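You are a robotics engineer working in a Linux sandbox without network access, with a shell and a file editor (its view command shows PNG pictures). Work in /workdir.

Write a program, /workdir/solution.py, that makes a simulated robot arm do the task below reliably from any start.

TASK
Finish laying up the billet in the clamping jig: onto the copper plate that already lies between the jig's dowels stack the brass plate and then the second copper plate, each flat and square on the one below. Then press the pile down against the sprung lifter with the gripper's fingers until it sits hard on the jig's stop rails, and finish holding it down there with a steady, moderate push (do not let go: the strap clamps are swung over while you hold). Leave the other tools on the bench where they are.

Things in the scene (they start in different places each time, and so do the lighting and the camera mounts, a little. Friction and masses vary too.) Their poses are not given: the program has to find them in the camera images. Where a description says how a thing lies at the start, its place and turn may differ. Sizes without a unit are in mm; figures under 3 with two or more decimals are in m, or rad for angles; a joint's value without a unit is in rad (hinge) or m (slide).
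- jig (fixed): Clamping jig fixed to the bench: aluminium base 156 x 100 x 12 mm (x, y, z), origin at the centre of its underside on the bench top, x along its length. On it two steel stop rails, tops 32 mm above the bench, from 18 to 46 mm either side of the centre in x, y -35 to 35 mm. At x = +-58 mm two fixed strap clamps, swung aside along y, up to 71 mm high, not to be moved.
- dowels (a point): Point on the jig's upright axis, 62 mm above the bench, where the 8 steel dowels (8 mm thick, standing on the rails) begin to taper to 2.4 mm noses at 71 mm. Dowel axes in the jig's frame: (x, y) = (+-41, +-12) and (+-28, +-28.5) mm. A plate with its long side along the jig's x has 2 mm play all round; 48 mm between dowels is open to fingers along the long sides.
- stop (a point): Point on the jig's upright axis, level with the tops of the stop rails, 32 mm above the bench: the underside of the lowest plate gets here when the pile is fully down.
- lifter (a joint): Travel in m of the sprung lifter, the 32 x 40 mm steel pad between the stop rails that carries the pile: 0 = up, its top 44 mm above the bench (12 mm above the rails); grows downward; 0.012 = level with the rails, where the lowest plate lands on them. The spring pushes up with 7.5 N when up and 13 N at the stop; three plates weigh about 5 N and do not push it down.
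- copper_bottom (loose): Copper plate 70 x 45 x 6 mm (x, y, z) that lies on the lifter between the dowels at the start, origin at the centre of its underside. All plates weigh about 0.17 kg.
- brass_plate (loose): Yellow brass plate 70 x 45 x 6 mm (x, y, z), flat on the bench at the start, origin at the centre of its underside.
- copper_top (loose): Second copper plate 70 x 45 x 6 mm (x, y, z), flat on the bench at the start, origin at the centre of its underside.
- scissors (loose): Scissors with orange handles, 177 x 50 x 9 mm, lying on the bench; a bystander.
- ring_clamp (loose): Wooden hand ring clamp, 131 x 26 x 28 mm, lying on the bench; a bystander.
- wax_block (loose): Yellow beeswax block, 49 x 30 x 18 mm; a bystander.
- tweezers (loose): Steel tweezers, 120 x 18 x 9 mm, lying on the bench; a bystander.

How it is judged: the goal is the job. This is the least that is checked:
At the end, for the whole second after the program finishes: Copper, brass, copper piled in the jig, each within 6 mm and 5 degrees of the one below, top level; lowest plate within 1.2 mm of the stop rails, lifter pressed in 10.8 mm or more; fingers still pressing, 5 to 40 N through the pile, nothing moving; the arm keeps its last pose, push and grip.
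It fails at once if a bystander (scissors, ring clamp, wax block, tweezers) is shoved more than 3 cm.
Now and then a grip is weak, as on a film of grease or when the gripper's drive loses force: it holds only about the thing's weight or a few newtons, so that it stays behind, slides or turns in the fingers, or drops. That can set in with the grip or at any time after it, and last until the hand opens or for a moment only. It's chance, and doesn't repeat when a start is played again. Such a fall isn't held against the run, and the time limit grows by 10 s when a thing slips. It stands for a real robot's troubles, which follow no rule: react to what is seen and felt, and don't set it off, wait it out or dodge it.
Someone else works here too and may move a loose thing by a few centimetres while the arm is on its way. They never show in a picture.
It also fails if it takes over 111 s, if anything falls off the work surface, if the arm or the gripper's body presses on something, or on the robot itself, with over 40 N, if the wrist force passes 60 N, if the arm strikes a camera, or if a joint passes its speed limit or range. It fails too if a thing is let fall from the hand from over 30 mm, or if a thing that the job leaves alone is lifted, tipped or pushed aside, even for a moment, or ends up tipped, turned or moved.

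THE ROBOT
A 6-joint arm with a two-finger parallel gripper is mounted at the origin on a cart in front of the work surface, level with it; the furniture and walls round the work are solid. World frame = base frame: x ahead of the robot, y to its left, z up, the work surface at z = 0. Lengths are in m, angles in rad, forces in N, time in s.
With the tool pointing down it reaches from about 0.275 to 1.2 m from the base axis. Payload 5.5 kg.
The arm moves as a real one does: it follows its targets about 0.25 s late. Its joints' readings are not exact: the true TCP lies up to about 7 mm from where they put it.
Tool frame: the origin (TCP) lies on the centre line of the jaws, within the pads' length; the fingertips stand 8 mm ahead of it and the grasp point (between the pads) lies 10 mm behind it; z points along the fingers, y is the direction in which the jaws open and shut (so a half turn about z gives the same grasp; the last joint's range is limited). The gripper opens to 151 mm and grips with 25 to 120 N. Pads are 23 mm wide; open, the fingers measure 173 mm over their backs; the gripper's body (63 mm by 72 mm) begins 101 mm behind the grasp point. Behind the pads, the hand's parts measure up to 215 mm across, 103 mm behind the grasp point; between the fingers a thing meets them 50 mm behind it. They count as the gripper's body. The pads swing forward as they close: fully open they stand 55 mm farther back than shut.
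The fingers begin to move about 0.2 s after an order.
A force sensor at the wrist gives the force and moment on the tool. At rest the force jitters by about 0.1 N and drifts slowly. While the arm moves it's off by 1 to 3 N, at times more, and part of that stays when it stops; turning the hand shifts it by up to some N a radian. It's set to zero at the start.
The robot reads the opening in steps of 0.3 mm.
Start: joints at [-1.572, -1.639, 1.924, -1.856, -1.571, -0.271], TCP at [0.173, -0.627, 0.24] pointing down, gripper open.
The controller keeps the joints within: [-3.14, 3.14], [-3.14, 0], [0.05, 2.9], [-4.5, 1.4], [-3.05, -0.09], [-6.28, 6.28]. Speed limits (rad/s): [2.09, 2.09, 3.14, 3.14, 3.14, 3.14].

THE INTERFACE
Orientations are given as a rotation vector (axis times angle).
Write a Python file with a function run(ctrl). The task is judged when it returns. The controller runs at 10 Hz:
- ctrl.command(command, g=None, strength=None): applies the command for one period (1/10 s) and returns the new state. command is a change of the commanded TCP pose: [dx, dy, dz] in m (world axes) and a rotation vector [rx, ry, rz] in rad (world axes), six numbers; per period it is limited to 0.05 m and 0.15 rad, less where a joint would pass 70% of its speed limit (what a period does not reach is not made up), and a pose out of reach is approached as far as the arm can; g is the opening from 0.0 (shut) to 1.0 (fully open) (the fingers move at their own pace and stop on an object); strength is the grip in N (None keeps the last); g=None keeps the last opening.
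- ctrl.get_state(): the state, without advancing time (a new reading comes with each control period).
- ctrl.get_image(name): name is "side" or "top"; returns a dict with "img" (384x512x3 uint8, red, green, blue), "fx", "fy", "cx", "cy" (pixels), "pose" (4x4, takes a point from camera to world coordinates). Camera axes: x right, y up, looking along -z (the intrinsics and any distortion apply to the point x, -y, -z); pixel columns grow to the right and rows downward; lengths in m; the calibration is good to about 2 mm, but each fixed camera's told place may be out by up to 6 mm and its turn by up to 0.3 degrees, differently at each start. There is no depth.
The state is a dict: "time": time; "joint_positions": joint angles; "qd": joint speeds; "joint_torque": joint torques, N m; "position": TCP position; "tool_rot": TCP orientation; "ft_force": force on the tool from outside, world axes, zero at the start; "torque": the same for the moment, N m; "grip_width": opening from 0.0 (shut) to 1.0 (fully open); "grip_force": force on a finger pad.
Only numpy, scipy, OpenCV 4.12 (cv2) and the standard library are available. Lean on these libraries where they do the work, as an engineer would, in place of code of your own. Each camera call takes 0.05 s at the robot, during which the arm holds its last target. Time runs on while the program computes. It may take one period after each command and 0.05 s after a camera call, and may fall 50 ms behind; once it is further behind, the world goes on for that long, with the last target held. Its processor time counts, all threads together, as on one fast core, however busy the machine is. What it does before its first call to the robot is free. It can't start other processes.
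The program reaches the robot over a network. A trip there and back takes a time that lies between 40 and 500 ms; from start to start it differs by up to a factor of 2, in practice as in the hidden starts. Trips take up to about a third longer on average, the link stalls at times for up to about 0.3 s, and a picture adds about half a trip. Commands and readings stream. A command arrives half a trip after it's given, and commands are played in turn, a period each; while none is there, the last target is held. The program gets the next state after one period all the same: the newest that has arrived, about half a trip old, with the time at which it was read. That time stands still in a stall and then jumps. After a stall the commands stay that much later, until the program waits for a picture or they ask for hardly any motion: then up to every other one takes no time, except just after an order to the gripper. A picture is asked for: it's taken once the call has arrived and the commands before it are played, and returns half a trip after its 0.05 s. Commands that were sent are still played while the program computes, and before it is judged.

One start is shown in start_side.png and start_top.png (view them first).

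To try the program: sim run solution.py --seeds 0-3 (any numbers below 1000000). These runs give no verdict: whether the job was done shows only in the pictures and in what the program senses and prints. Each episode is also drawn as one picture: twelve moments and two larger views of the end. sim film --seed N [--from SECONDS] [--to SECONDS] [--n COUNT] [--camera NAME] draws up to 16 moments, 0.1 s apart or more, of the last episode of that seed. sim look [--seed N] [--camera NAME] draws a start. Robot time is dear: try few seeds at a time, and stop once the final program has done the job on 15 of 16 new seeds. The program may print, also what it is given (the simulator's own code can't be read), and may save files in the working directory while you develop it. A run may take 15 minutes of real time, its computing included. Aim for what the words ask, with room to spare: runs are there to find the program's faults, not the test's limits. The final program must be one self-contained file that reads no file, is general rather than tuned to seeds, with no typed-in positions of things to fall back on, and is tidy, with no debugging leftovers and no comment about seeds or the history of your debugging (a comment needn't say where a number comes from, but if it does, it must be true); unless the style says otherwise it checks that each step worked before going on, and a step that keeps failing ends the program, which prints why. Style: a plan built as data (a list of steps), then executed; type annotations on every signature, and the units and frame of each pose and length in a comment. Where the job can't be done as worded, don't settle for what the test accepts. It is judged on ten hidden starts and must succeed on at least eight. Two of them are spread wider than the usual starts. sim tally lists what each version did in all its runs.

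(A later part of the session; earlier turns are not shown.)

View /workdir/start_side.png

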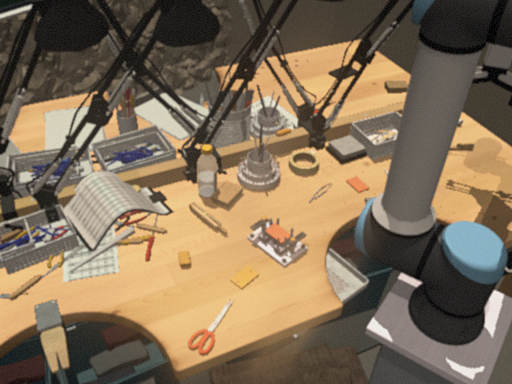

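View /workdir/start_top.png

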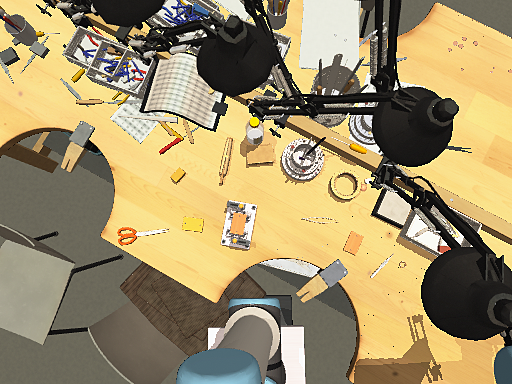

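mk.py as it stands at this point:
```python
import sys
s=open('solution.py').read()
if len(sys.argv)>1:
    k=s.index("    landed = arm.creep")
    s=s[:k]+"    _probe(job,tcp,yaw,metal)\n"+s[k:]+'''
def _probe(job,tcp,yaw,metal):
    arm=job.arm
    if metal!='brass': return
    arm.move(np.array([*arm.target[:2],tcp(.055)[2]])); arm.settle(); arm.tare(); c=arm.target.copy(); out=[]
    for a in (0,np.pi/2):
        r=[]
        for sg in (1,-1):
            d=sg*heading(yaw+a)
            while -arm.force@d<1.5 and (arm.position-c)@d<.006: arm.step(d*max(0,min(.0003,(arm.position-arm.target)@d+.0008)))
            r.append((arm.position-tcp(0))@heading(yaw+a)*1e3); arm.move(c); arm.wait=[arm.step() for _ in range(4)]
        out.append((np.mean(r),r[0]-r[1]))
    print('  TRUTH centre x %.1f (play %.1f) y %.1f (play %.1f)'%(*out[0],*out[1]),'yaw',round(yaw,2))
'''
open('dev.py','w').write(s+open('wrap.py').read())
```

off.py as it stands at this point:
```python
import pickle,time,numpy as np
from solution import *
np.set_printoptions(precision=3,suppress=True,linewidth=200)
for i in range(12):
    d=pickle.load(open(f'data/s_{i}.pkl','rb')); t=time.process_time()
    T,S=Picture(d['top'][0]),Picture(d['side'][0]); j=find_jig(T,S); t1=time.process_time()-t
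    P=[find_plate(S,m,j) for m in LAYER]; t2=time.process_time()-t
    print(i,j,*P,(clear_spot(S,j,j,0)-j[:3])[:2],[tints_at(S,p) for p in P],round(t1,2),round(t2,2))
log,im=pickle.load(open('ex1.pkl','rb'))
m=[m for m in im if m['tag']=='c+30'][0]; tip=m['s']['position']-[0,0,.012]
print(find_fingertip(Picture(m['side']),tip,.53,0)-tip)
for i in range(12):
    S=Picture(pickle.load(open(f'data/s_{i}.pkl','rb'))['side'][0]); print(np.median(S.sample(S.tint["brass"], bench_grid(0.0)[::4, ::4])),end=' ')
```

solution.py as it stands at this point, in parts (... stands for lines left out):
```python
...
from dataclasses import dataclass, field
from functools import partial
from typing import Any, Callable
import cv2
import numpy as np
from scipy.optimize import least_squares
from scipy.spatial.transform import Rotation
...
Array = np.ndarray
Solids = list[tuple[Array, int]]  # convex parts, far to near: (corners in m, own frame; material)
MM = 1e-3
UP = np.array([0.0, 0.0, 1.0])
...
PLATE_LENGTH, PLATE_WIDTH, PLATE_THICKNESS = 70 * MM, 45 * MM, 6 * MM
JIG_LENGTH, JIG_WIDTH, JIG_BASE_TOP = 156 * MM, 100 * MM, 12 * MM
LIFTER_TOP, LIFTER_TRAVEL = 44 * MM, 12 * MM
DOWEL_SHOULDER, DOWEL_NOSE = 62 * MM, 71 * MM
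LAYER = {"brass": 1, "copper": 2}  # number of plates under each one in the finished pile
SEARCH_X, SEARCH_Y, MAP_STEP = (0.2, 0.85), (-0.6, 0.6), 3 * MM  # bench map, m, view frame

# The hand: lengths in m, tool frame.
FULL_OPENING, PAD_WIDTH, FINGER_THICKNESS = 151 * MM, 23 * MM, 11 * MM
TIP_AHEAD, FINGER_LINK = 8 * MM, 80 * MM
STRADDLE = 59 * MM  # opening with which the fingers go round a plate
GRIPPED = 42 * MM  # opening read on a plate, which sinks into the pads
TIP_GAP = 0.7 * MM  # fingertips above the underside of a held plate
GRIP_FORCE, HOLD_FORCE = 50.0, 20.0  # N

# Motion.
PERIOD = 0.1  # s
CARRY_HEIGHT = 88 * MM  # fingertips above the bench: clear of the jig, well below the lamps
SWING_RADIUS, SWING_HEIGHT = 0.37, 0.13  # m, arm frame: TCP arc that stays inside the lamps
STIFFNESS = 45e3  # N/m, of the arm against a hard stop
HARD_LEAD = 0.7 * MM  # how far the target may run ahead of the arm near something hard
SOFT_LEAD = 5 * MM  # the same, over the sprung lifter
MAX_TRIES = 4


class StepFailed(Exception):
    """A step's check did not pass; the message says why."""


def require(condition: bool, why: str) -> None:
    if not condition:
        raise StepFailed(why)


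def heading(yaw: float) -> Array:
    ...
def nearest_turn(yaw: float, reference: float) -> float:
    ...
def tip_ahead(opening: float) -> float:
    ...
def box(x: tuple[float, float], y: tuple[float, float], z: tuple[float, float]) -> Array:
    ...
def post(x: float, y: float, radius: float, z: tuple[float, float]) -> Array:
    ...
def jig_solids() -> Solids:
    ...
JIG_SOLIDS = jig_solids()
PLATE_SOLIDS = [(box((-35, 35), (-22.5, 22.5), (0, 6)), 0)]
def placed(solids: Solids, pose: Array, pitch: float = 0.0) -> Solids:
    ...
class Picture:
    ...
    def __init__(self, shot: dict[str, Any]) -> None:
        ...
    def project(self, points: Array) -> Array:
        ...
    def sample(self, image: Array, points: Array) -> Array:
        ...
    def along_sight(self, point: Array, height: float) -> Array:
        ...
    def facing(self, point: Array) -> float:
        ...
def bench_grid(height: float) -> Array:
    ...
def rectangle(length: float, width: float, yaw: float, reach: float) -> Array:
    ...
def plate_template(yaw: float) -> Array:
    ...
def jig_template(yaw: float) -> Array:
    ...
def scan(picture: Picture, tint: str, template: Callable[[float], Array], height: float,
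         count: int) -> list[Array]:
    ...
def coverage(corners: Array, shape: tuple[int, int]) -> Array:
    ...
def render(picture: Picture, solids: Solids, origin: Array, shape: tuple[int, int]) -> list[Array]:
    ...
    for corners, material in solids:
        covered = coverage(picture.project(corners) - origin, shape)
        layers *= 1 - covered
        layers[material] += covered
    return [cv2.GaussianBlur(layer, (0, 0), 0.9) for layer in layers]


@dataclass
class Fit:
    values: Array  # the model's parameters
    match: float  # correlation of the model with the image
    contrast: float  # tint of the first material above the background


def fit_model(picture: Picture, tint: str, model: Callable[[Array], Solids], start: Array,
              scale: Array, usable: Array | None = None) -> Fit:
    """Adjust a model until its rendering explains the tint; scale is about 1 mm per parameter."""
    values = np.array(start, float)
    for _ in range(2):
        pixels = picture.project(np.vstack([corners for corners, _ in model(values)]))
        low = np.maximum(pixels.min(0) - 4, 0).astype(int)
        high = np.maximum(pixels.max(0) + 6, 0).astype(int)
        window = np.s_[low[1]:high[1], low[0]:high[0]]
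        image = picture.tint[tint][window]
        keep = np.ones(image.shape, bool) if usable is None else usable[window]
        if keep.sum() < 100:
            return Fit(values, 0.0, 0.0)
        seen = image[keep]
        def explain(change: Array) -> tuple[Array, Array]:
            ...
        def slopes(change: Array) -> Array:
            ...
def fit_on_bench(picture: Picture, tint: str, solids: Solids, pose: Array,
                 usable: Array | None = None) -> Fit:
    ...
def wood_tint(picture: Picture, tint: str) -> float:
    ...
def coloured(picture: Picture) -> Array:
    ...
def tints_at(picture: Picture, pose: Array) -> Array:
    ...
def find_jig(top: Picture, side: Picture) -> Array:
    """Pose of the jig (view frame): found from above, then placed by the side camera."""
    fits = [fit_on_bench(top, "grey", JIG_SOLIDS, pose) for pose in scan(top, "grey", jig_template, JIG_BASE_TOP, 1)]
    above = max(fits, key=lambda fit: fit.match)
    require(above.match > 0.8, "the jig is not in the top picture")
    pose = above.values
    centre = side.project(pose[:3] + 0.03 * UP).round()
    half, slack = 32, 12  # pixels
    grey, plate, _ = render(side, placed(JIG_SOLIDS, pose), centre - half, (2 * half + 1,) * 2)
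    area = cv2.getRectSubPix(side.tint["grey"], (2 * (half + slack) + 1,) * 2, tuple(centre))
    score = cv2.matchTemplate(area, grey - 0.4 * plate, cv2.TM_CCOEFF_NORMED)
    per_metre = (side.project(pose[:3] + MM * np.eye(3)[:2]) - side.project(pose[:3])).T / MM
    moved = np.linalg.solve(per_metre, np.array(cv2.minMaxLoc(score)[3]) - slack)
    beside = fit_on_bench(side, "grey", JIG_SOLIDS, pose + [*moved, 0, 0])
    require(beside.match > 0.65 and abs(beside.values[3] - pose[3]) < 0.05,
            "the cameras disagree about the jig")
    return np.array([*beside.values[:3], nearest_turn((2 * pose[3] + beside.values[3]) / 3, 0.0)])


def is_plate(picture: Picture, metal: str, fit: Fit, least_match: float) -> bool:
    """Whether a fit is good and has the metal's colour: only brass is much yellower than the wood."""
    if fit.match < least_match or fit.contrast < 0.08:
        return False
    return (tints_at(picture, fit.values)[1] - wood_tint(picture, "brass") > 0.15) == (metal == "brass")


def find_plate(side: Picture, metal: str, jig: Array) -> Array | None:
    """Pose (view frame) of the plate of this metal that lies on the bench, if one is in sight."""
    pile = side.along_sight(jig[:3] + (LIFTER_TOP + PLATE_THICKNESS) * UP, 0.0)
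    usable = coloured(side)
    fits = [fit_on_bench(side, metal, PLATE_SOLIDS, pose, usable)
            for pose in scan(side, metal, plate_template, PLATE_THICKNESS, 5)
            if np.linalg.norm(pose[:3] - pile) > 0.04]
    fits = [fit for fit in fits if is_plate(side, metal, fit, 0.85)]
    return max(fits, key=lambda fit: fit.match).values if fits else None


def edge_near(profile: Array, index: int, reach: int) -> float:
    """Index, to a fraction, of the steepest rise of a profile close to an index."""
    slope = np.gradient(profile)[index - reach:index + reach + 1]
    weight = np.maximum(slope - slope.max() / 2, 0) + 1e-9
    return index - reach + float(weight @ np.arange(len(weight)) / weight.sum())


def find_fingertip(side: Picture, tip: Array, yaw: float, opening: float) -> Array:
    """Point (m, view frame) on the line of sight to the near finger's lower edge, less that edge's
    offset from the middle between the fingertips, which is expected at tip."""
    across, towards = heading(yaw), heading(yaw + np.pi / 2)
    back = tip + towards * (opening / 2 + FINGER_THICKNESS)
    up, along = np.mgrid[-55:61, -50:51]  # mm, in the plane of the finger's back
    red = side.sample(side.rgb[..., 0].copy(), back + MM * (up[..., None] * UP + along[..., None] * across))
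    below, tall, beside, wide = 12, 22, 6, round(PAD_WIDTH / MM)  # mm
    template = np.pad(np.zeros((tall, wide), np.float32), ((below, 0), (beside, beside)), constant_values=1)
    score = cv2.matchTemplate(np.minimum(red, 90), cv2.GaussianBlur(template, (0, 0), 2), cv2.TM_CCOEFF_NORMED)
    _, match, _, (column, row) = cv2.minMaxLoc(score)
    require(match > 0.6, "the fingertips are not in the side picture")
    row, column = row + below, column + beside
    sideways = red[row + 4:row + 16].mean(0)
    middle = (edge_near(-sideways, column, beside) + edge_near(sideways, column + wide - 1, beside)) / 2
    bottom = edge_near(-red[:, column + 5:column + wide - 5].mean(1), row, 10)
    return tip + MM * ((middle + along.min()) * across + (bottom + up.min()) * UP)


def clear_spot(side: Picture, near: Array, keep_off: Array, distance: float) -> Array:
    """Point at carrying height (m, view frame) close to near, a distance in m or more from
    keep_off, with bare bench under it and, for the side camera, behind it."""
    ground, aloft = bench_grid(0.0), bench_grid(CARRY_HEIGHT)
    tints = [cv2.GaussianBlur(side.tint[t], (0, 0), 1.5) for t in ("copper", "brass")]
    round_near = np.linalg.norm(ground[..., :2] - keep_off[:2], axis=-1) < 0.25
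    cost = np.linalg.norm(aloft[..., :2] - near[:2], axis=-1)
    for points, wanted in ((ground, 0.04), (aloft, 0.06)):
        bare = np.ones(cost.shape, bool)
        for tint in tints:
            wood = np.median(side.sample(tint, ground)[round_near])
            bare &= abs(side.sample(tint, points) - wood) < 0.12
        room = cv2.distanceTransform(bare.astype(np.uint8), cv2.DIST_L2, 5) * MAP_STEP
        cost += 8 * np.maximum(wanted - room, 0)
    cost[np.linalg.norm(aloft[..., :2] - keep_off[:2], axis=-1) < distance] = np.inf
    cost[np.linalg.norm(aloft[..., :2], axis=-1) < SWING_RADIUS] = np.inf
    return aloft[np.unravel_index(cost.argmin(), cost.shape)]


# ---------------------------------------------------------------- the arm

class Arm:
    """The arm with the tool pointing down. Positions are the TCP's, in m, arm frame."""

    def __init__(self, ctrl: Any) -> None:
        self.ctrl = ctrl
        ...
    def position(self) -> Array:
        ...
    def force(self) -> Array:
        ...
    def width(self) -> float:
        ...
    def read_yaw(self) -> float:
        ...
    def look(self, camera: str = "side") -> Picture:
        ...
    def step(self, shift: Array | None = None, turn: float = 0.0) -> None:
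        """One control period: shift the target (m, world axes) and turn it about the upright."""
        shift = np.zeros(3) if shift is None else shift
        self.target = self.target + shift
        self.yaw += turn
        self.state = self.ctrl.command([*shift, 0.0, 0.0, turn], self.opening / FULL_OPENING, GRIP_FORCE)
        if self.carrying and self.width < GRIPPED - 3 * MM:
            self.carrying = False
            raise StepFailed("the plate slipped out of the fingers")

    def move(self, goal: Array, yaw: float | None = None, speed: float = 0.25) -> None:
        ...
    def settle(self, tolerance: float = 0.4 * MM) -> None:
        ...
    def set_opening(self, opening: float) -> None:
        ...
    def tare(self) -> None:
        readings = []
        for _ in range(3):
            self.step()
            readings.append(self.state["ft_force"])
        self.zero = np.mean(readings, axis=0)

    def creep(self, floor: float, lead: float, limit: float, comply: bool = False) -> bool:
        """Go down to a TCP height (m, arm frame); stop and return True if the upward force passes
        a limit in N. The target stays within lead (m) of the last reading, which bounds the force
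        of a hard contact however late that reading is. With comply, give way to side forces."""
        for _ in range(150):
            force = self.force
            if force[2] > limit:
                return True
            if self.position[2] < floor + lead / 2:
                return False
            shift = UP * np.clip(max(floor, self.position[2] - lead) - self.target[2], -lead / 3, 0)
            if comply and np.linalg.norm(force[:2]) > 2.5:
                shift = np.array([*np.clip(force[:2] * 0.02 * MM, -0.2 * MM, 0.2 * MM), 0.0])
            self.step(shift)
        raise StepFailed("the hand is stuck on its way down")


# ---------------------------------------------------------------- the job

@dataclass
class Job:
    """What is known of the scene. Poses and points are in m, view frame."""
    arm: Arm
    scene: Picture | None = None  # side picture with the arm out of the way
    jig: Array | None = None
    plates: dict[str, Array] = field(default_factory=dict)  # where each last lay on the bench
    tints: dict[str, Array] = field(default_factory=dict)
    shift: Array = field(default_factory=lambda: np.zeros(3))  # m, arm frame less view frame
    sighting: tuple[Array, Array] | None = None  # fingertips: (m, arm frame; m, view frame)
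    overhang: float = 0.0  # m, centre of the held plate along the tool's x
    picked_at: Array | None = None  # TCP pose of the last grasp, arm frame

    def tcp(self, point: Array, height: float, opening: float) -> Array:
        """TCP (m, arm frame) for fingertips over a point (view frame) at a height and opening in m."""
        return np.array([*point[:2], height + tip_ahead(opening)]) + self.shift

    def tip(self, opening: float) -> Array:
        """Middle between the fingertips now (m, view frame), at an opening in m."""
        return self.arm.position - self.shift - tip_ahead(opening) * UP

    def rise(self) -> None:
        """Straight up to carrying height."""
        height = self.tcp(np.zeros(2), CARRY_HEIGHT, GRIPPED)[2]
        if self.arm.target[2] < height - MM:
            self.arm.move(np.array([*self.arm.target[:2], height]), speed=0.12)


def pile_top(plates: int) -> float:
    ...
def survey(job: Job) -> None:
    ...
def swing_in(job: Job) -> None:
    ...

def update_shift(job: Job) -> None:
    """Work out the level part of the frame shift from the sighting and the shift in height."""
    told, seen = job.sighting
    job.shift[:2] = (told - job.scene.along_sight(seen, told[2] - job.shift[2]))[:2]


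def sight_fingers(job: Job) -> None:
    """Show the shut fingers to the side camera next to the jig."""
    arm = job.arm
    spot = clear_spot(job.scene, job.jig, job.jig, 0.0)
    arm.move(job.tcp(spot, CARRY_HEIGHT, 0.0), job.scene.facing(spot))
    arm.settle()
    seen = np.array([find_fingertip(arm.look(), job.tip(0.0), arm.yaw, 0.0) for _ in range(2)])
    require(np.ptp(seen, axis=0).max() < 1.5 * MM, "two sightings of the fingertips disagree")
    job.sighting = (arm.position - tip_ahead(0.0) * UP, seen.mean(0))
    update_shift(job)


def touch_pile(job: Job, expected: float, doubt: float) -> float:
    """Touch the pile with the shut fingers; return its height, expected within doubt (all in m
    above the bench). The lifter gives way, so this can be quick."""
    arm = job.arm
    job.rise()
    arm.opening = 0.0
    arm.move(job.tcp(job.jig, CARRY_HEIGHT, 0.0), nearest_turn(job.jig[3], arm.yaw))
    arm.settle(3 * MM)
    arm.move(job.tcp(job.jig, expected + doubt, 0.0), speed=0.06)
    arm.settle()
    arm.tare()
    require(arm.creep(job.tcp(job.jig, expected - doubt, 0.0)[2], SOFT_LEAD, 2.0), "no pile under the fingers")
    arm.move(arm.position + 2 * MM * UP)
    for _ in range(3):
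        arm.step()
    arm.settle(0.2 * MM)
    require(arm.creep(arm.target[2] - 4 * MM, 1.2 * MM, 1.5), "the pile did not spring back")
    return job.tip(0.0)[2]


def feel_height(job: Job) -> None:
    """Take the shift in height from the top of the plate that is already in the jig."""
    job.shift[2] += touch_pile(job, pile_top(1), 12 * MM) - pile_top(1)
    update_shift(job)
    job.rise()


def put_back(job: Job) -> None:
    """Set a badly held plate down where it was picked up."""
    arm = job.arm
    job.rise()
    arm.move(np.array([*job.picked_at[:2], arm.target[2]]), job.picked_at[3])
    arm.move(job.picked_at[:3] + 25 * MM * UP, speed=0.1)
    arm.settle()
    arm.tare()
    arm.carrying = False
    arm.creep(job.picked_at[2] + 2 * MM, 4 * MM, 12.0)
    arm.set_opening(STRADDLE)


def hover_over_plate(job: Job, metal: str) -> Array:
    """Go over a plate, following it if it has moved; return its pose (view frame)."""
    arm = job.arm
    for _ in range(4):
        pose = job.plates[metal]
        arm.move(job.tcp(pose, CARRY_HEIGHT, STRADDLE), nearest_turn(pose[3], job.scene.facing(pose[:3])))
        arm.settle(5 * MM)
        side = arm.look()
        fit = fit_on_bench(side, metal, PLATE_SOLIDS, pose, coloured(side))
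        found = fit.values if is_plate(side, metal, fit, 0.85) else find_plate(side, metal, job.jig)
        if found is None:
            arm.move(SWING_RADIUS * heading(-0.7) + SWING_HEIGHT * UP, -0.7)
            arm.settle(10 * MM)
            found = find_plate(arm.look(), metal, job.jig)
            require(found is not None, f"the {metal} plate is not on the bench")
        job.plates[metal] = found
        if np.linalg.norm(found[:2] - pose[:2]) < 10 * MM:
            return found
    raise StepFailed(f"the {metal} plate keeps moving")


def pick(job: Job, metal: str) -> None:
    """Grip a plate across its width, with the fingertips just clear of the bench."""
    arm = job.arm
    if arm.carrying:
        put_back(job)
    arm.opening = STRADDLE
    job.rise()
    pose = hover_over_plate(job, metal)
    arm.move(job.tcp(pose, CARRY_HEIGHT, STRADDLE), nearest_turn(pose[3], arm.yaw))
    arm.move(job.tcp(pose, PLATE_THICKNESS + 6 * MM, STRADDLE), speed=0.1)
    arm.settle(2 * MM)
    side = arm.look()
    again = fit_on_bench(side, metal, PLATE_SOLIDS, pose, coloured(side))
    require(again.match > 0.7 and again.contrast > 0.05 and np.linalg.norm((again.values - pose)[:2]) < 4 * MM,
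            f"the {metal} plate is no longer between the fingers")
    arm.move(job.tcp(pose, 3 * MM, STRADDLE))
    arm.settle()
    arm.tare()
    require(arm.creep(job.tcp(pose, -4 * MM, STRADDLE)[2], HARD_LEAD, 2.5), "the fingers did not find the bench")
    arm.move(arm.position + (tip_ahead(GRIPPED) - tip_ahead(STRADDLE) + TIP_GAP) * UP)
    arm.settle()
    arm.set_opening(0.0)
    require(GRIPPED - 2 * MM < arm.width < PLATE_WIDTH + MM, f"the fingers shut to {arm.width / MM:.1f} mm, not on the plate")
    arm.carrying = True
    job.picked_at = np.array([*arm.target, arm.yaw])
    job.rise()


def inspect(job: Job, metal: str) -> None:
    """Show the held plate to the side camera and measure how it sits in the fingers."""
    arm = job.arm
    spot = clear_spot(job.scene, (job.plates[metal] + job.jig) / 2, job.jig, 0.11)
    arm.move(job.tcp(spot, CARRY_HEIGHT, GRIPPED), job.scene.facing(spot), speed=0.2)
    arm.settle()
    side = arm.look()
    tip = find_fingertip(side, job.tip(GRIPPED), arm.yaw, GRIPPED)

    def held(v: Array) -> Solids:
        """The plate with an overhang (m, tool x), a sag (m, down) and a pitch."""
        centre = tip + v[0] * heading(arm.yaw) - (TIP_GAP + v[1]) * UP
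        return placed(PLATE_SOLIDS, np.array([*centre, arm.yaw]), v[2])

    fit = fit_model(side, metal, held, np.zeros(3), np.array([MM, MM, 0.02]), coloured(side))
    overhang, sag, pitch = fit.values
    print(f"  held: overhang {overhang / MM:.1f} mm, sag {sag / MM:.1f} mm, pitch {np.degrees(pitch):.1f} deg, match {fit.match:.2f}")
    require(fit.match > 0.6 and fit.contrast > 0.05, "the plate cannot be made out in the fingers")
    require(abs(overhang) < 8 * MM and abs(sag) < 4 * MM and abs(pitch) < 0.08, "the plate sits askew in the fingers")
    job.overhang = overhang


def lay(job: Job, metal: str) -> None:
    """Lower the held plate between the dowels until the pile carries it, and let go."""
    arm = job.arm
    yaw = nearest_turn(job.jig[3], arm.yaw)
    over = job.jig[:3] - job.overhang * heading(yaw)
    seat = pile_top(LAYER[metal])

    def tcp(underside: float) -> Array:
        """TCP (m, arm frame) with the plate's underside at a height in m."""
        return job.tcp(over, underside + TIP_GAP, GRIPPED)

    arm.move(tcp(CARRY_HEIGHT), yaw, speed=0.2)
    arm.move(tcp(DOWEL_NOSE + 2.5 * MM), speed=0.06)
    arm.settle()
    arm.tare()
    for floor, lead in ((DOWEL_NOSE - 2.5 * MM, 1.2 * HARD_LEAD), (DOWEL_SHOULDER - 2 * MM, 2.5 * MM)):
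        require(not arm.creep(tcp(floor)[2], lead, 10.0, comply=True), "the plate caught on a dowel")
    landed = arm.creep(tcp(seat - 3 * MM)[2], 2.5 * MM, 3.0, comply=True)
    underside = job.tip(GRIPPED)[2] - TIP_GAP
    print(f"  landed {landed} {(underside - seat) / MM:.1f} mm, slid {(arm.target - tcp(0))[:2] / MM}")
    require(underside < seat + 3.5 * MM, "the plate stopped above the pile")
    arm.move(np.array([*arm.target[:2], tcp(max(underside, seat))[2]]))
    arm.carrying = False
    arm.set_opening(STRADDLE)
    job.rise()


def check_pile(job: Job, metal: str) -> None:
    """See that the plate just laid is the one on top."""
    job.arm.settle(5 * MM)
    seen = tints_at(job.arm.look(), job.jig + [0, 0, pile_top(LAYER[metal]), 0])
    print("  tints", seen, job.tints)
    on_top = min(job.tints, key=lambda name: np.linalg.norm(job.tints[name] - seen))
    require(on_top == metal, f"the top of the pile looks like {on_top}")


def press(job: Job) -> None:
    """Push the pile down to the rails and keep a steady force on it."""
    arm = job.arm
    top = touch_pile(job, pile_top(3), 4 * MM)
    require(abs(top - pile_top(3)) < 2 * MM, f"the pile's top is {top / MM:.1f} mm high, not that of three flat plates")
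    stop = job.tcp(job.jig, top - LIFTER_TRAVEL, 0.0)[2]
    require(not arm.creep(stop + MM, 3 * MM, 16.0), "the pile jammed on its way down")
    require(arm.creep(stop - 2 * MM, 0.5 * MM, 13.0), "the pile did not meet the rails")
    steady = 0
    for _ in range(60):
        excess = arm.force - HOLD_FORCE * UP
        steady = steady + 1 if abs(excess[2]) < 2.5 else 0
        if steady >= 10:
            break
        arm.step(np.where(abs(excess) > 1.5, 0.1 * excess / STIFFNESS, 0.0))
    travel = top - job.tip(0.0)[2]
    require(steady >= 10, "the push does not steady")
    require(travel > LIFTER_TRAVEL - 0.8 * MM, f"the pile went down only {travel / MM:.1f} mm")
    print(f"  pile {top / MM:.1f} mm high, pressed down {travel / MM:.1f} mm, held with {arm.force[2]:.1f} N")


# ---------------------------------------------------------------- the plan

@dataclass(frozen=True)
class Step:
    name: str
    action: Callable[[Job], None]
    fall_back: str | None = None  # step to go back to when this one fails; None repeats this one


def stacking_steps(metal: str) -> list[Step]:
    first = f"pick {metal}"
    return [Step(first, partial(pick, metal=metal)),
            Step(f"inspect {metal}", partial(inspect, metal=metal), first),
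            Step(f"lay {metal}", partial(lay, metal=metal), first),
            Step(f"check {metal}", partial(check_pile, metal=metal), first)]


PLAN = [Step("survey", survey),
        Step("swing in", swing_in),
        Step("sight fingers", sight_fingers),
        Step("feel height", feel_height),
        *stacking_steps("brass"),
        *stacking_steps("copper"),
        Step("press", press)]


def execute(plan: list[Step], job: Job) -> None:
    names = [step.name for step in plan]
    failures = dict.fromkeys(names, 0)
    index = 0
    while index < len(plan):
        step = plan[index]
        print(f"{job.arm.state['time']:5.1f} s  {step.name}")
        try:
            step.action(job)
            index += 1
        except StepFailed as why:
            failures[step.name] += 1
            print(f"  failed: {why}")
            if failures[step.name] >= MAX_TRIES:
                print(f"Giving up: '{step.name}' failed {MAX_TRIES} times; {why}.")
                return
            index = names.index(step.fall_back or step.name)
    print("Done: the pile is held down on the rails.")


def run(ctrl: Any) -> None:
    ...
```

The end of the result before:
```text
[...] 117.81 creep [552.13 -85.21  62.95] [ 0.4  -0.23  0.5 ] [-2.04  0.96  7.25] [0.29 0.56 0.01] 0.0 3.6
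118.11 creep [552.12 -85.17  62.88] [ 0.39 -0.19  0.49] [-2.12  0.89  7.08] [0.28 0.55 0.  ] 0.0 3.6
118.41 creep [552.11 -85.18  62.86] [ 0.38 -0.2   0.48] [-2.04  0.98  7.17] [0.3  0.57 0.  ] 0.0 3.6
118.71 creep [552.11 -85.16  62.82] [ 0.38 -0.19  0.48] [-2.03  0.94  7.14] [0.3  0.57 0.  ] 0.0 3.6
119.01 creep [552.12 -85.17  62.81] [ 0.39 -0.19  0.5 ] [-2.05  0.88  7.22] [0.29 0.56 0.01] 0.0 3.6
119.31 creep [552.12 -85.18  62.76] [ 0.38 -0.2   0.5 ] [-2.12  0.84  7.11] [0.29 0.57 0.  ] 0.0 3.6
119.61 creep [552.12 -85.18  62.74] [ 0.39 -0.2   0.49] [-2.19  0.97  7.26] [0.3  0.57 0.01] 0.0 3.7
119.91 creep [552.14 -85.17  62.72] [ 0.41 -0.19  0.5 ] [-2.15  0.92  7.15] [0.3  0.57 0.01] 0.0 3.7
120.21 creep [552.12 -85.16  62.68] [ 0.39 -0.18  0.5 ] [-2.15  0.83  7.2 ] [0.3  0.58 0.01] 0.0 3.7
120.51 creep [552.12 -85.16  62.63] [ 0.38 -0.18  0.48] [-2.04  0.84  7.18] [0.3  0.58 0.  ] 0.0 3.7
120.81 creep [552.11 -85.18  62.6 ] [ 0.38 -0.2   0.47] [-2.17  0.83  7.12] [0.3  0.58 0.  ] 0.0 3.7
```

```bash
cd /workdir; python3 - <<'E'
s=open('solution.py').read()
def rep(a,b):
    global s
    assert s.count(a)==1,(s.count(a),a); s=s.replace(a,b)
def between(a,b,new):
    global s
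    i=s.index(a); j=s.index(b,i) if b else len(s); s=s[:i]+new+s[j:]
rep("FULL_OPENING, PAD_WIDTH, FINGER_THICKNESS = 151 * MM, 23 * MM, 11 * MM","FULL_OPENING, TIP_WIDTH, TIP_THICKNESS = 151 * MM, 22 * MM, 5.5 * MM")
rep("round(PAD_WIDTH / MM)","round(TIP_WIDTH / MM)")
rep("STIFFNESS = 45e3  # N/m, of the arm against a hard stop\n","GIVE = 0.07 * MM  # m/N: how far the arm yields to an upward force\n")
rep('''def require(''','''class PlateDropped(StepFailed):
    """The fingers have lost the plate they were carrying."""


def require(''')
rep('raise StepFailed("the plate slipped','raise PlateDropped("the plate slipped')
rep('''    fits = [fit_on_bench(top, "grey", JIG_SOLIDS, pose) for pose in scan(top, "grey", jig_template, JIG_BASE_TOP, 1)]
    above = max(fits, key=lambda fit: fit.match)
''','''    above = fit_on_bench(top, "grey", JIG_SOLIDS, scan(top, "grey", jig_template, JIG_BASE_TOP, 1)[0])
''')
between("def find_fingertip","    up, along",'''def find_fingertips(side: Picture, tip: Array, yaw: float) -> Array:
    """A point on the line of sight to the tips of the shut fingers, which face the camera and are
    expected near tip (both in m, view frame)."""
    across = heading(yaw)
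    back = tip + TIP_THICKNESS * heading(yaw + np.pi / 2)
''')
between("def clear_spot","# ---------------------------------------------------------------- the arm",'''def clear_spot(side: Picture, near: Array, room_below: float) -> Array:
    """Point at carrying height close to near (both in m, view frame) with bare bench behind it, as
    the side camera sees it, and room_below (m) of bare bench round the place under it."""
    ground, aloft = bench_grid(0.0), bench_grid(CARRY_HEIGHT)
    bare = np.ones(side.rgb.shape[:2], bool)
    for tint in side.tint:
        bare &= abs(cv2.GaussianBlur(side.tint[tint], (0, 0), 1.5) - wood_tint(side, tint)) < 0.13
    bare &= cv2.morphologyEx(side.rgb[..., 0], cv2.MORPH_GRADIENT, np.ones((3, 3))) < 45
    cost = np.linalg.norm(aloft[..., :2] - near[:2], axis=-1)
    for points, wanted in ((ground, room_below), (aloft, 0.06)):
        room = cv2.distanceTransform(side.sample(bare.astype(np.uint8), points), cv2.DIST_L2, 5) * MAP_STEP
        cost += 6 * np.maximum(wanted - room, 0)
    cost[np.linalg.norm(aloft[..., :2], axis=-1) < SWING_RADIUS] = np.inf
    return aloft[np.unravel_index(cost.argmin(), cost.shape)]


''')
between("    def creep","# ---------------------------------------------------------------- the job",'''    def creep(self, floor: float, lead: float, limit: float, comply: bool = False) -> bool:
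        """Go down to a TCP height (m, arm frame); stop and return True if the upward force passes
        a limit in N. The target stays within lead (m) of the last reading, which bounds the force
        of a hard contact however late that reading is. With comply, give way to side forces."""
        for _ in range(120):
            force = self.force
            if force[2] > limit:
                return True
            if self.position[2] <= floor:
                return False
            goal = self.position[2] - lead - GIVE * max(force[2], 0.0)
            shift = UP * np.clip(max(goal, floor - HARD_LEAD - GIVE * limit) - self.target[2], -lead / 3, 0)
            if comply:
                shift[:2] = 0.03 * MM * np.sign(force[:2]) * np.clip(abs(force[:2]) - 1.0, 0, 8)
            self.step(shift)
        raise StepFailed("the hand is stuck on its way down")


''')
between("@dataclass\nclass Job","    def tcp",'''@dataclass
class Job:
    """What is known of the scene. Poses and points are in m, view frame, unless noted."""
    arm: Arm
    scene: Picture | None = None  # side picture with the arm out of the way
    jig: Array | None = None
    plates: dict[str, Array] = field(default_factory=dict)  # poses of those known to lie on the bench
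    tints: dict[str, Array] = field(default_factory=dict)
    shift: Array = field(default_factory=lambda: np.zeros(3))  # m, arm frame less view frame
    sighting: tuple[Array, Array] | None = None  # fingertips: (m, arm frame; m, view frame)
    picked_at: Array | None = None  # TCP pose of the last grasp, arm frame
    off_centre: Array | None = None  # m, world axes: held plate's centre from the fingers', at the jig's yaw
    seated: bool = False  # whether the last plate was felt to land flat on the pile

''')
rep('''    def rise(self)''','''    def park(self) -> None:
        """Out of the side camera's way."""
        self.rise()
        self.arm.move(SWING_RADIUS * heading(PARK_BEARING) + SWING_HEIGHT * UP, PARK_BEARING)
        self.arm.settle(10 * MM)

    def rise(self)''')
rep("GIVE = 0.07","PARK_BEARING = -0.7  # rad, arm frame\nGIVE = 0.07")
between("def sight_fingers","# ---------------------------------------------------------------- the plan",'''def sight_fingers(job: Job) -> None:
    """Show the shut fingers to the side camera next to the jig, at three places a third of a pixel apart."""
    arm = job.arm
    spot = clear_spot(job.scene, job.jig, 0.0)
    yaw = job.scene.facing(spot)
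    told, seen = [], []
    for third in range(3):
        arm.move(job.tcp(spot, CARRY_HEIGHT, 0.0) + third * MM * (heading(yaw) + 1.4 * UP), yaw)
        arm.settle(0.6 * MM)
        seen.append(find_fingertips(arm.look(), arm.target - job.shift - TIP_AHEAD * UP, yaw))
        told.append(arm.target - TIP_AHEAD * UP)
    require(np.ptp(np.subtract(seen, told), axis=0).max() < 5 * MM, "the sightings of the fingertips disagree")
    job.sighting = (np.mean(told, axis=0), np.mean(seen, axis=0))
    update_shift(job)


def touch_pile(job: Job, highest: float, lowest: float) -> float:
    """Touch the pile with the shut fingers and return its height, which is sought between two
    heights (all in m above the bench). The lifter gives way, so this can be quick."""
    arm = job.arm
    job.rise()
    arm.opening = 0.0
    arm.move(job.tcp(job.jig, CARRY_HEIGHT, 0.0), nearest_turn(job.jig[3], arm.yaw))
    arm.move(job.tcp(job.jig, highest, 0.0), speed=0.06)
    arm.settle(MM)
    arm.tare()
    require(arm.creep(job.tcp(job.jig, lowest, 0.0)[2], SOFT_LEAD, 1.8), "there is no pile under the fingers")
    return job.tip(0.0)[2]


def feel_height(job: Job) -> None:
    """Take the shift in height from the top of the plate that is already in the jig."""
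    arm = job.arm
    rough = touch_pile(job, pile_top(1) + 14 * MM, pile_top(1) - 12 * MM)
    arm.move(job.tcp(job.jig, rough + 1.8 * MM, 0.0))
    for _ in range(3):
        arm.step()
    arm.settle()
    require(arm.force[2] < 1.5, "the fingers did not come free of the pile")
    require(arm.creep(arm.target[2] - 4 * MM, 1.2 * MM, 1.5), "the pile did not spring back")
    job.shift[2] += job.tip(0.0)[2] - pile_top(1)
    update_shift(job)


def put_back(job: Job) -> None:
    """Set a badly held plate down where it was picked up."""
    arm = job.arm
    job.rise()
    arm.move(np.array([*job.picked_at[:2], arm.target[2]]), job.picked_at[3])
    arm.move(job.picked_at[:3] + 20 * MM * UP, speed=0.1)
    arm.settle(MM)
    arm.tare()
    arm.creep(job.picked_at[2] + 3 * MM, SOFT_LEAD, 15.0)
    arm.carrying = False
    arm.set_opening(STRADDLE)


def locate(job: Job, metal: str) -> Array:
    """Look for a plate on the bench, first where it last lay; return its pose (view frame)."""
    side = job.arm.look()
    if metal in job.plates:
        fit = fit_on_bench(side, metal, PLATE_SOLIDS, job.plates.pop(metal), coloured(side))
        if is_plate(side, metal, fit):
            job.plates[metal] = fit.values
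            return fit.values
    pose = find_plate(side, metal, job.jig)
    if pose is None:
        job.park()
        pose = find_plate(job.arm.look(), metal, job.jig)
    require(pose is not None, f"the {metal} plate is not to be seen on the bench")
    job.plates[metal] = pose
    return pose


def approach(job: Job, metal: str) -> None:
    """Bring the open hand over a plate, following the plate if it has moved."""
    arm = job.arm
    if arm.carrying:
        put_back(job)
    arm.opening = STRADDLE
    job.rise()
    if metal not in job.plates:
        arm.settle(5 * MM)
        locate(job, metal)
    for _ in range(3):
        pose = job.plates[metal]
        arm.move(job.tcp(pose, CARRY_HEIGHT, STRADDLE), nearest_turn(pose[3], job.scene.facing(pose[:3]) - 0.4))
        arm.settle(8 * MM)
        if np.linalg.norm((locate(job, metal) - pose)[:2]) < 0.04:
            return
    raise StepFailed(f"the {metal} plate keeps moving")


def pick(job: Job, metal: str) -> None:
    """Grip a plate across its width, with the fingertips just clear of the bench, and lift it."""
    arm = job.arm
    pose = job.plates[metal]
    arm.move(job.tcp(pose, CARRY_HEIGHT, STRADDLE), nearest_turn(pose[3], arm.yaw))
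    arm.move(job.tcp(pose, PLATE_THICKNESS + 6 * MM, STRADDLE), speed=0.1)
    arm.settle(4 * MM)
    side = arm.look()
    fit = fit_on_bench(side, metal, PLATE_SOLIDS, pose, coloured(side))
    require(fit.match > 0.7 and fit.contrast > 0.05 and np.linalg.norm((fit.values - pose)[:2]) < 4 * MM,
            f"the {metal} plate is no longer between the fingers")
    arm.move(job.tcp(pose, 1.5 * MM, STRADDLE))
    arm.settle(0.6 * MM)
    arm.tare()
    if arm.state["grip_force"] < 1.5:
        require(arm.creep(job.tcp(pose, -4 * MM, STRADDLE)[2], HARD_LEAD, 2.0), "the fingers did not find the bench")
    print(f"  bench {job.tip(STRADDLE)[2] / MM:.1f}")
    arm.move(arm.position + (tip_ahead(GRIPPED) - tip_ahead(STRADDLE) + TIP_GAP) * UP)
    arm.settle(0.8 * MM)
    arm.set_opening(0.0)
    require(GRIPPED - 2 * MM < arm.width < PLATE_WIDTH + MM,
            f"the fingers shut to {arm.width / MM:.1f} mm, not on the plate")
    del job.plates[metal]
    job.picked_at = np.array([*arm.target, arm.yaw])
    arm.carrying = True
    job.rise()


def inspect(job: Job, metal: str) -> None:
    """Show the held plate to the side camera, near the jig, and measure where it is."""
    arm = job.arm
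    job.rise()
    way = (job.picked_at[:3] - job.shift - job.jig[:3])[:2]
    spot = clear_spot(job.scene, job.jig[:2] + 0.1 * way / np.linalg.norm(way), 0.06)
    facing = job.scene.facing(spot)
    # Turned a little from square on, the plate's edges cross the pixel grid and are located better.
    yaw = facing + np.clip(nearest_turn(job.jig[3], facing) - facing, -0.5, -0.25)
    arm.move(job.tcp(spot, CARRY_HEIGHT, GRIPPED), yaw, speed=0.2)
    arm.settle()
    side = arm.look()
    centre = spot - TIP_GAP * UP

    def held(v: Array) -> Solids:
        """The plate moved along and across the fingers (m) and pitched between them."""
        moved = centre + v[0] * heading(yaw) + v[1] * heading(yaw + np.pi / 2)
        return placed(PLATE_SOLIDS, np.array([*moved, yaw]), v[2])

    fit = fit_model(side, metal, held, np.zeros(3), np.array([MM, MM, 0.02]), coloured(side))
    along, across, pitch = fit.values
    print(f"  held {along / MM:.1f} mm along, {across / MM:.1f} mm across, pitched {np.degrees(pitch):.1f} deg, match {fit.match:.2f}")
    require(fit.match > 0.7 and fit.contrast > 0.05, "the plate cannot be made out in the fingers")
    require(abs(along) < 8 * MM and abs(across) < 5 * MM and abs(pitch) < 0.09, "the plate sits askew in the fingers")
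    require(arm.state["grip_force"] > GRIP_FORCE / 2, "the grip is weak")
    # The fingers centre the plate, so what is seen across them is an error of the frame shift.
    job.off_centre = along * heading(nearest_turn(job.jig[3], yaw)) + across * heading(yaw + np.pi / 2)


def lay(job: Job, metal: str) -> None:
    """Lower the held plate between the dowels until the pile carries it, and let go."""
    arm = job.arm
    seat = pile_top(LAYER[metal])
    job.seated = False

    def tcp(underside: float) -> Array:
        """TCP (m, arm frame) with the plate over the jig, its underside at a height in m."""
        return job.tcp(job.jig[:3] - job.off_centre, underside + TIP_GAP, GRIPPED)

    arm.move(tcp(CARRY_HEIGHT), nearest_turn(job.jig[3], arm.yaw), speed=0.2)
    arm.move(tcp(DOWEL_NOSE + 1.5 * MM), speed=0.06)
    arm.settle(0.6 * MM)
    arm.tare()
    for floor, lead in ((DOWEL_NOSE - 1.2 * MM, 1.3 * HARD_LEAD), (DOWEL_SHOULDER - MM, 3 * MM)):
        require(not arm.creep(tcp(floor)[2], lead, 10.0, comply=True), "the plate caught on a dowel")
    landed = arm.creep(tcp(seat - 2.5 * MM)[2], 3 * MM, 3.0, comply=True)
    underside = job.tip(GRIPPED)[2] - TIP_GAP
    print(f"  landed {landed} {(underside - seat) / MM:.1f} mm, slid {(arm.target - tcp(0))[:2] / MM}")
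    require(underside < seat + 3.5 * MM, "the plate stopped above the pile")
    job.seated = landed and abs(underside - seat) < 1.5 * MM
    arm.move(np.array([*arm.target[:2], tcp(max(underside, seat))[2]]))
    arm.carrying = False
    arm.set_opening(STRADDLE)


def check_pile(job: Job, metal: str) -> None:
    """See that the plate is on top of the pile and, unless it was felt to land, feel that it lies flat."""
    job.rise()
    job.arm.settle(8 * MM)
    seen = tints_at(job.arm.look(), job.jig + [0, 0, pile_top(LAYER[metal]), 0])
    on_top = min(job.tints, key=lambda name: np.linalg.norm(job.tints[name] - seen))
    require(on_top == metal, f"the top of the pile looks like {on_top}")
    if not job.seated:
        expected = pile_top(LAYER[metal] + 1)
        height = touch_pile(job, DOWEL_NOSE + PLATE_THICKNESS + 3 * MM, expected - 4 * MM)
        require(abs(height - expected) < 2.5 * MM, f"the pile is {height / MM:.0f} mm high: the plate is not flat")


def press(job: Job) -> None:
    """Push the pile down to the rails and keep a steady force on it."""
    arm = job.arm
    top = touch_pile(job, pile_top(3) + 4 * MM, pile_top(3) - 4 * MM)
    require(abs(top - pile_top(3)) < 2.5 * MM, f"the pile is {top / MM:.0f} mm high, not three flat plates")
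    stop = job.tcp(job.jig, pile_top(3) - LIFTER_TRAVEL, 0.0)[2]
    for floor, lead in ((stop + 4 * MM, 3 * MM), (stop + 1.5 * MM, 1.5 * MM)):
        require(not arm.creep(floor, lead, 14.0), "the pile jammed on its way down")
    require(arm.creep(stop - 2 * MM, 0.6 * MM, 12.0), "the pile did not meet the rails")
    steady = 0
    for _ in range(60):
        excess = arm.force - HOLD_FORCE * UP
        steady = steady + 1 if abs(excess[2]) < 2.5 else 0
        if steady >= 10:
            break
        arm.step(np.where(abs(excess) > 1.5, 0.06 * GIVE * excess, 0.0))
    gap = arm.position[2] - stop
    require(steady >= 10, "the push does not steady")
    require(gap < 0.8 * MM, f"the pile stands {gap / MM:.1f} mm above the rails")
    print(f"  pile {gap / MM:+.1f} mm from the expected stop, held with {arm.force[2]:.1f} N", arm.force)


''')
rep('''def is_plate(picture: Picture, metal: str, fit: Fit, least_match: float)''','''def is_plate(picture: Picture, metal: str, fit: Fit)''')
rep("fit.match < least_match","fit.match < 0.88"); rep("fit, 0.85)]","fit)]")
between("@dataclass(frozen","PLAN =",'''@dataclass(frozen=True)
class Step:
    name: str
    action: Callable[[Job], None]
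    if_failed: str | None = None  # step to go on with after a failure; None repeats this one
    if_dropped: str | None = None  # the same after a dropped plate, where that differs


def stacking_steps(metal: str) -> list[Step]:
    restart = f"approach {metal}"
    return [Step(restart, partial(approach, metal=metal)),
            Step(f"pick {metal}", partial(pick, metal=metal), restart),
            Step(f"inspect {metal}", partial(inspect, metal=metal), restart),
            Step(f"lay {metal}", partial(lay, metal=metal), f"inspect {metal}", f"check {metal}"),
            Step(f"check {metal}", partial(check_pile, metal=metal), restart)]


''')
rep('''            index = names.index(step.fall_back or step.name)''','''            dropped = step.if_dropped if isinstance(why, PlateDropped) else None
            index = names.index(dropped or step.if_failed or step.name)''')
open('solution.py','w').write(s)
E
python3 - <<'E'
s=open('/workdir/mk.py').read()
s=s.replace('_probe(job,tcp,yaw,metal)\\n"','_probe(job,tcp,arm.yaw,metal)\\n"').replace("arm.settle(); arm.tare(); c=","arm.settle(.001); c=").replace("<1.5 and","<2 and").replace("+.0008","+.001")
open('/workdir/mk.py','w').write(s)
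E
sed -i 's/(clear_spot(S,j,j,0)-j\[:3\])\[:2\],.*round(t1/(clear_spot(S,j,0)-j[:3])[:2],[(clear_spot(S,j[:2]+.1*(p-j)[:2]\/np.linalg.norm((p-j)[:2]),.06)-j[:3])[:2] for p in P],[[round(fit_on_bench(S,m,PLATE_SOLIDS,p,coloured(S)).match,2) for p in scan(S,m,plate_template,.006,5)] for m in LAYER],round(t1/; /^log,im/,$d; s/print(i,j,\*P,/print(i,/' off.py; python3 off.py
python3 mk.py probe; sim run dev.py --seeds 0-3
```

```text
0 [-0.034 -0.045] [array([-0.07 ,  0.207]), array([-0.046,  0.192])] [[0.98, 0.73, 0.96, 0.34, 0.23], [0.98, 1.0, 0.0, 0.57, 0.95]] 0.32 0.49
1 [-0.016 -0.086] [array([-0.028,  0.211]), array([0.092, 0.112])] [[0.97, 0.73, 0.95, 0.33, 0.35], [0.93, 0.96, 0.96, 0.81, 0.0]] 0.29 0.47
2 [ 0.043 -0.066] [array([-0.038, -0.273]), array([-0.068,  0.189])] [[0.99, 0.71, 0.97, 0.25, 0.36], [0.99, 0.99, 0.82, 0.93, 0.63]] 0.26 0.45
3 [-0.114 -0.077] [array([-0.093, -0.188]), array([-0.027,  0.187])] [[0.98, 0.73, 0.95, 0.5, 0.32], [0.99, 0.99, 0.96, 0.0, 0.53]] 0.28 0.44
4 [-0.04  -0.061] [array([0.011, 0.179]), array([-0.058, -0.118])] [[0.97, 0.72, 0.98, 0.29, 0.33], [0.97, 0.99, 0.79, 0.73, 0.0]] 0.27 0.43
5 [-0.133 -0.055] [array([-0.109, -0.109]), array([-0.127,  0.251])] [[0.98, 0.97, 0.73, 0.09, 0.38], [0.96, 0.98, 0.56, 0.8, 0.0]] 0.3 0.47
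6 [-0.045 -0.075] [array([-0.102, -0.114]), array([-0.054,  0.207])] [[0.98, 0.76, 0.97, 0.12, 0.23], [0.98, 0.99, 0.8, 0.64, 0.0]] 0.25 0.41
7 [-0.034 -0.071] [array([-0.106, -0.101]), array([-0.082, -0.131])] [[0.98, 0.98, 0.68, 0.31, 0.0], [0.99, 0.98, 0.74, 0.62, 0.54]] 0.32 0.47
8 [-0.04  -0.092] [array([-0.157, -0.167]), array([-0.031,  0.19 ])] [[0.98, 0.98, 0.7, 0.17, 0.0], [0.97, 0.99, 0.88, 0.79, 0.64]] 0.26 0.43
9 [ 0.006 -0.067] [array([ 0.018, -0.136]), array([-0.117,  0.17 ])] [[0.98, 0.98, 0.37, 0.65, 0.36], [0.98, 0.97, 0.8, 0.59, 0.56]] 0.24 0.43
10 [-0.031 -0.064] [array([0.005, 0.185]), array([-0.043, -0.124])] [[0.97, 0.65, 0.97, 0.32, 0.27], [0.98, 0.99, 0.79, 0.67, 0.84]] 0.25 0.41
11 [-0.045 -0.062] [array([-0.138,  0.187]), array([-0.048, -0.146])] [[0.98, 0.98, 0.72, 0.41, 0.31], [0.99, 1.0, 0.0, 0.59, 0.97]] 0.31 0.49
seed 0: ran (84.31 s, 0.32 s of it while the program computed)
  peaks (forces smoothed over 0.04 s; joint_speed as a share of its limit): {'wrist_N': 15.53, 'joint_speed': 0.53}
  printed:
      0.0 s  survey
      0.0 s  swing in
      4.5 s  sight fingers
      8.0 s  feel height
     14.0 s  approach brass
     17.3 s  pick brass
      bench -0.1
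     24.4 s  inspect brass
      held -2.0 mm along, -5.3 mm across, pitched 0.9 deg, match 0.96
      failed: the plate sits askew in the fingers
     27.2 s  approach brass
     35.6 s  pick brass
      bench -0.1
     42.9 s  inspect brass
      held -1.4 mm along, -5.5 mm across, pitched 0.5 deg, match 0.96
      failed: the plate sits askew in the fingers
     45.7 s  approach brass
     54.2 s  pick brass
      bench -0.1
     61.3 s  inspect brass
      held -1.3 mm along, -5.3 mm across, pitched 0.7 deg, match 0.96
      failed: the plate sits askew in the fingers
     64.1 s  approach brass
     72.7 s  pick brass
      bench -0.1
     79.9 s  inspect brass
      held -1.1 mm along, -5.3 mm across, pitched 0.3 deg, match 0.96
      failed: the plate sits askew in the fingers
    Giving up: 'inspect brass' failed 4 times; the plate sits askew in the fingers.
    shift [ 11.15359577 -16.53520227   4.55768042] jig [ 0.54311451 -0.07247209  0.         -0.34468085]
    logs/009.pkl
seed 1: ran (72.69 s, 0.33 s of it while the program computed)
  peaks (forces smoothed over 0.04 s; joint_speed as a share of its limit): {'wrist_N': 17.08, 'joint_speed': 0.38}
  printed:
      0.0 s  survey
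      0.0 s  swing in
      4.6 s  sight fingers
      8.4 s  feel height
     14.0 s  approach brass
     16.5 s  pick brass
      bench -0.3
     24.1 s  inspect brass
      held 1.7 mm along, -0.8 mm across, pitched -1.0 deg, match 0.89
     25.7 s  lay brass
      TRUTH centre x -0.3 (play 4.5) y 0.7 (play 4.3) yaw 0.31
      landed True 0.7 mm, slid [ 0.00000000e+00 -2.77555756e-14]
     43.7 s  check brass
     44.6 s  approach copper
     46.2 s  pick copper
      failed: the copper plate is no longer between the fingers
     48.9 s  approach copper
     50.4 s  pick copper
      failed: the fingers did not find the bench
     58.5 s  approach copper
     59.8 s  pick copper
      failed: the fingers did not find the bench
     67.6 s  approach copper
     68.9 s  pick copper
      failed: the copper plate is no longer between the fingers
    Giving up: 'pick copper' failed 4 times; the copper plate is no longer between the fingers.
    shift [ 4.3442297  -0.31978956  4.30593642] jig [ 0.47981273 -0.07605523  0.          0.31194864]
    logs/006.pkl
seed 2: ran (74.53 s, 0.33 s of it while the program computed)
  peaks (forces smoothed over 0.04 s; joint_speed as a share of its limit): {'wrist_N': 27.94, 'joint_speed': 0.44}; upsets: ['brass_plate was moved 19 mm at 4.1 s']
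  printed:
      0.0 s  survey
      0.0 s  swing in
      4.5 s  sight fingers
      8.1 s  feel height
     14.2 s  approach brass
     16.5 s  pick brass
      bench -0.1
     23.7 s  inspect brass
      held -0.7 mm along, 2.5 mm across, pitched -1.4 deg, match 0.98
     25.4 s  lay brass
      TRUTH centre x -0.6 (play 4.1) y 4.2 (play 3.9) yaw -0.29
      landed True 0.6 mm, slid [0.29648624 2.45950348]
     42.9 s  check brass
     43.8 s  approach copper
     46.6 s  pick copper
      bench 0.3
     53.6 s  inspect copper
      held 3.0 mm along, -3.9 mm across, pitched -0.9 deg, match 0.98
     55.9 s  lay copper
      landed True 0.5 mm, slid [ 0.0000000e+00 -6.9388939e-15]
     63.5 s  check copper
     64.3 s  press
      pile -0.2 mm from the expected stop, held with 18.6 N [-1.89190206  0.85825297 18.59562063]
    Done: the pile is held down on the rails.
    shift [ -2.12314595 -14.37928987   4.33372308] jig [ 0.50158908  0.06342398  0.         -0.28940907]
    logs/008.pkl
seed 3: ran (78.7 s, 0.32 s of it while the program computed)
  peaks (forces smoothed over 0.04 s; joint_speed as a share of its limit): {'wrist_N': 24.65, 'joint_speed': 0.44}; upsets: ['brass_plate was moved 25 mm at 3.8 s']
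  printed:
      0.0 s  survey
      0.0 s  swing in
      4.6 s  sight fingers
      8.3 s  feel height
     14.2 s  approach brass
     17.0 s  pick brass
      bench 0.1
     24.6 s  inspect brass
      held 2.0 mm along, -2.4 mm across, pitched 2.5 deg, match 0.90
     26.8 s  lay brass
      TRUTH centre x 0.6 (play 4.4) y -1.0 (play 4.5) yaw 0.06
      landed True 0.8 mm, slid [0.00000000e+00 1.73472348e-15]
     45.2 s  check brass
     46.1 s  approach copper
     49.0 s  pick copper
      bench -0.3
     56.7 s  inspect copper
      held 0.2 mm along, 1.1 mm across, pitched 2.3 deg, match 0.96
     59.2 s  lay copper
      landed True 0.7 mm, slid [-1.11022302e-13  2.56149438e-01]
     67.3 s  check copper
     68.1 s  press
      pile -0.2 mm from the expected stop, held with 19.2 N [-2.08550445  1.59984024 19.19040885]
    Done: the pile is held down on the rails.
    shift [0.14811624 4.20765633 4.5719782 ] jig [0.55743628 0.0048393  0.         0.05795108]
    logs/007.pkl
seed 0 drawn, picture: /workdir/pics/film_24_0.png
seed 1 drawn, picture: /workdir/pics/film_24_1.png
seed 2 drawn, picture: /workdir/pics/film_24_2.png
seed 3 drawn, picture: /workdir/pics/film_24_3.png
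4 run
```

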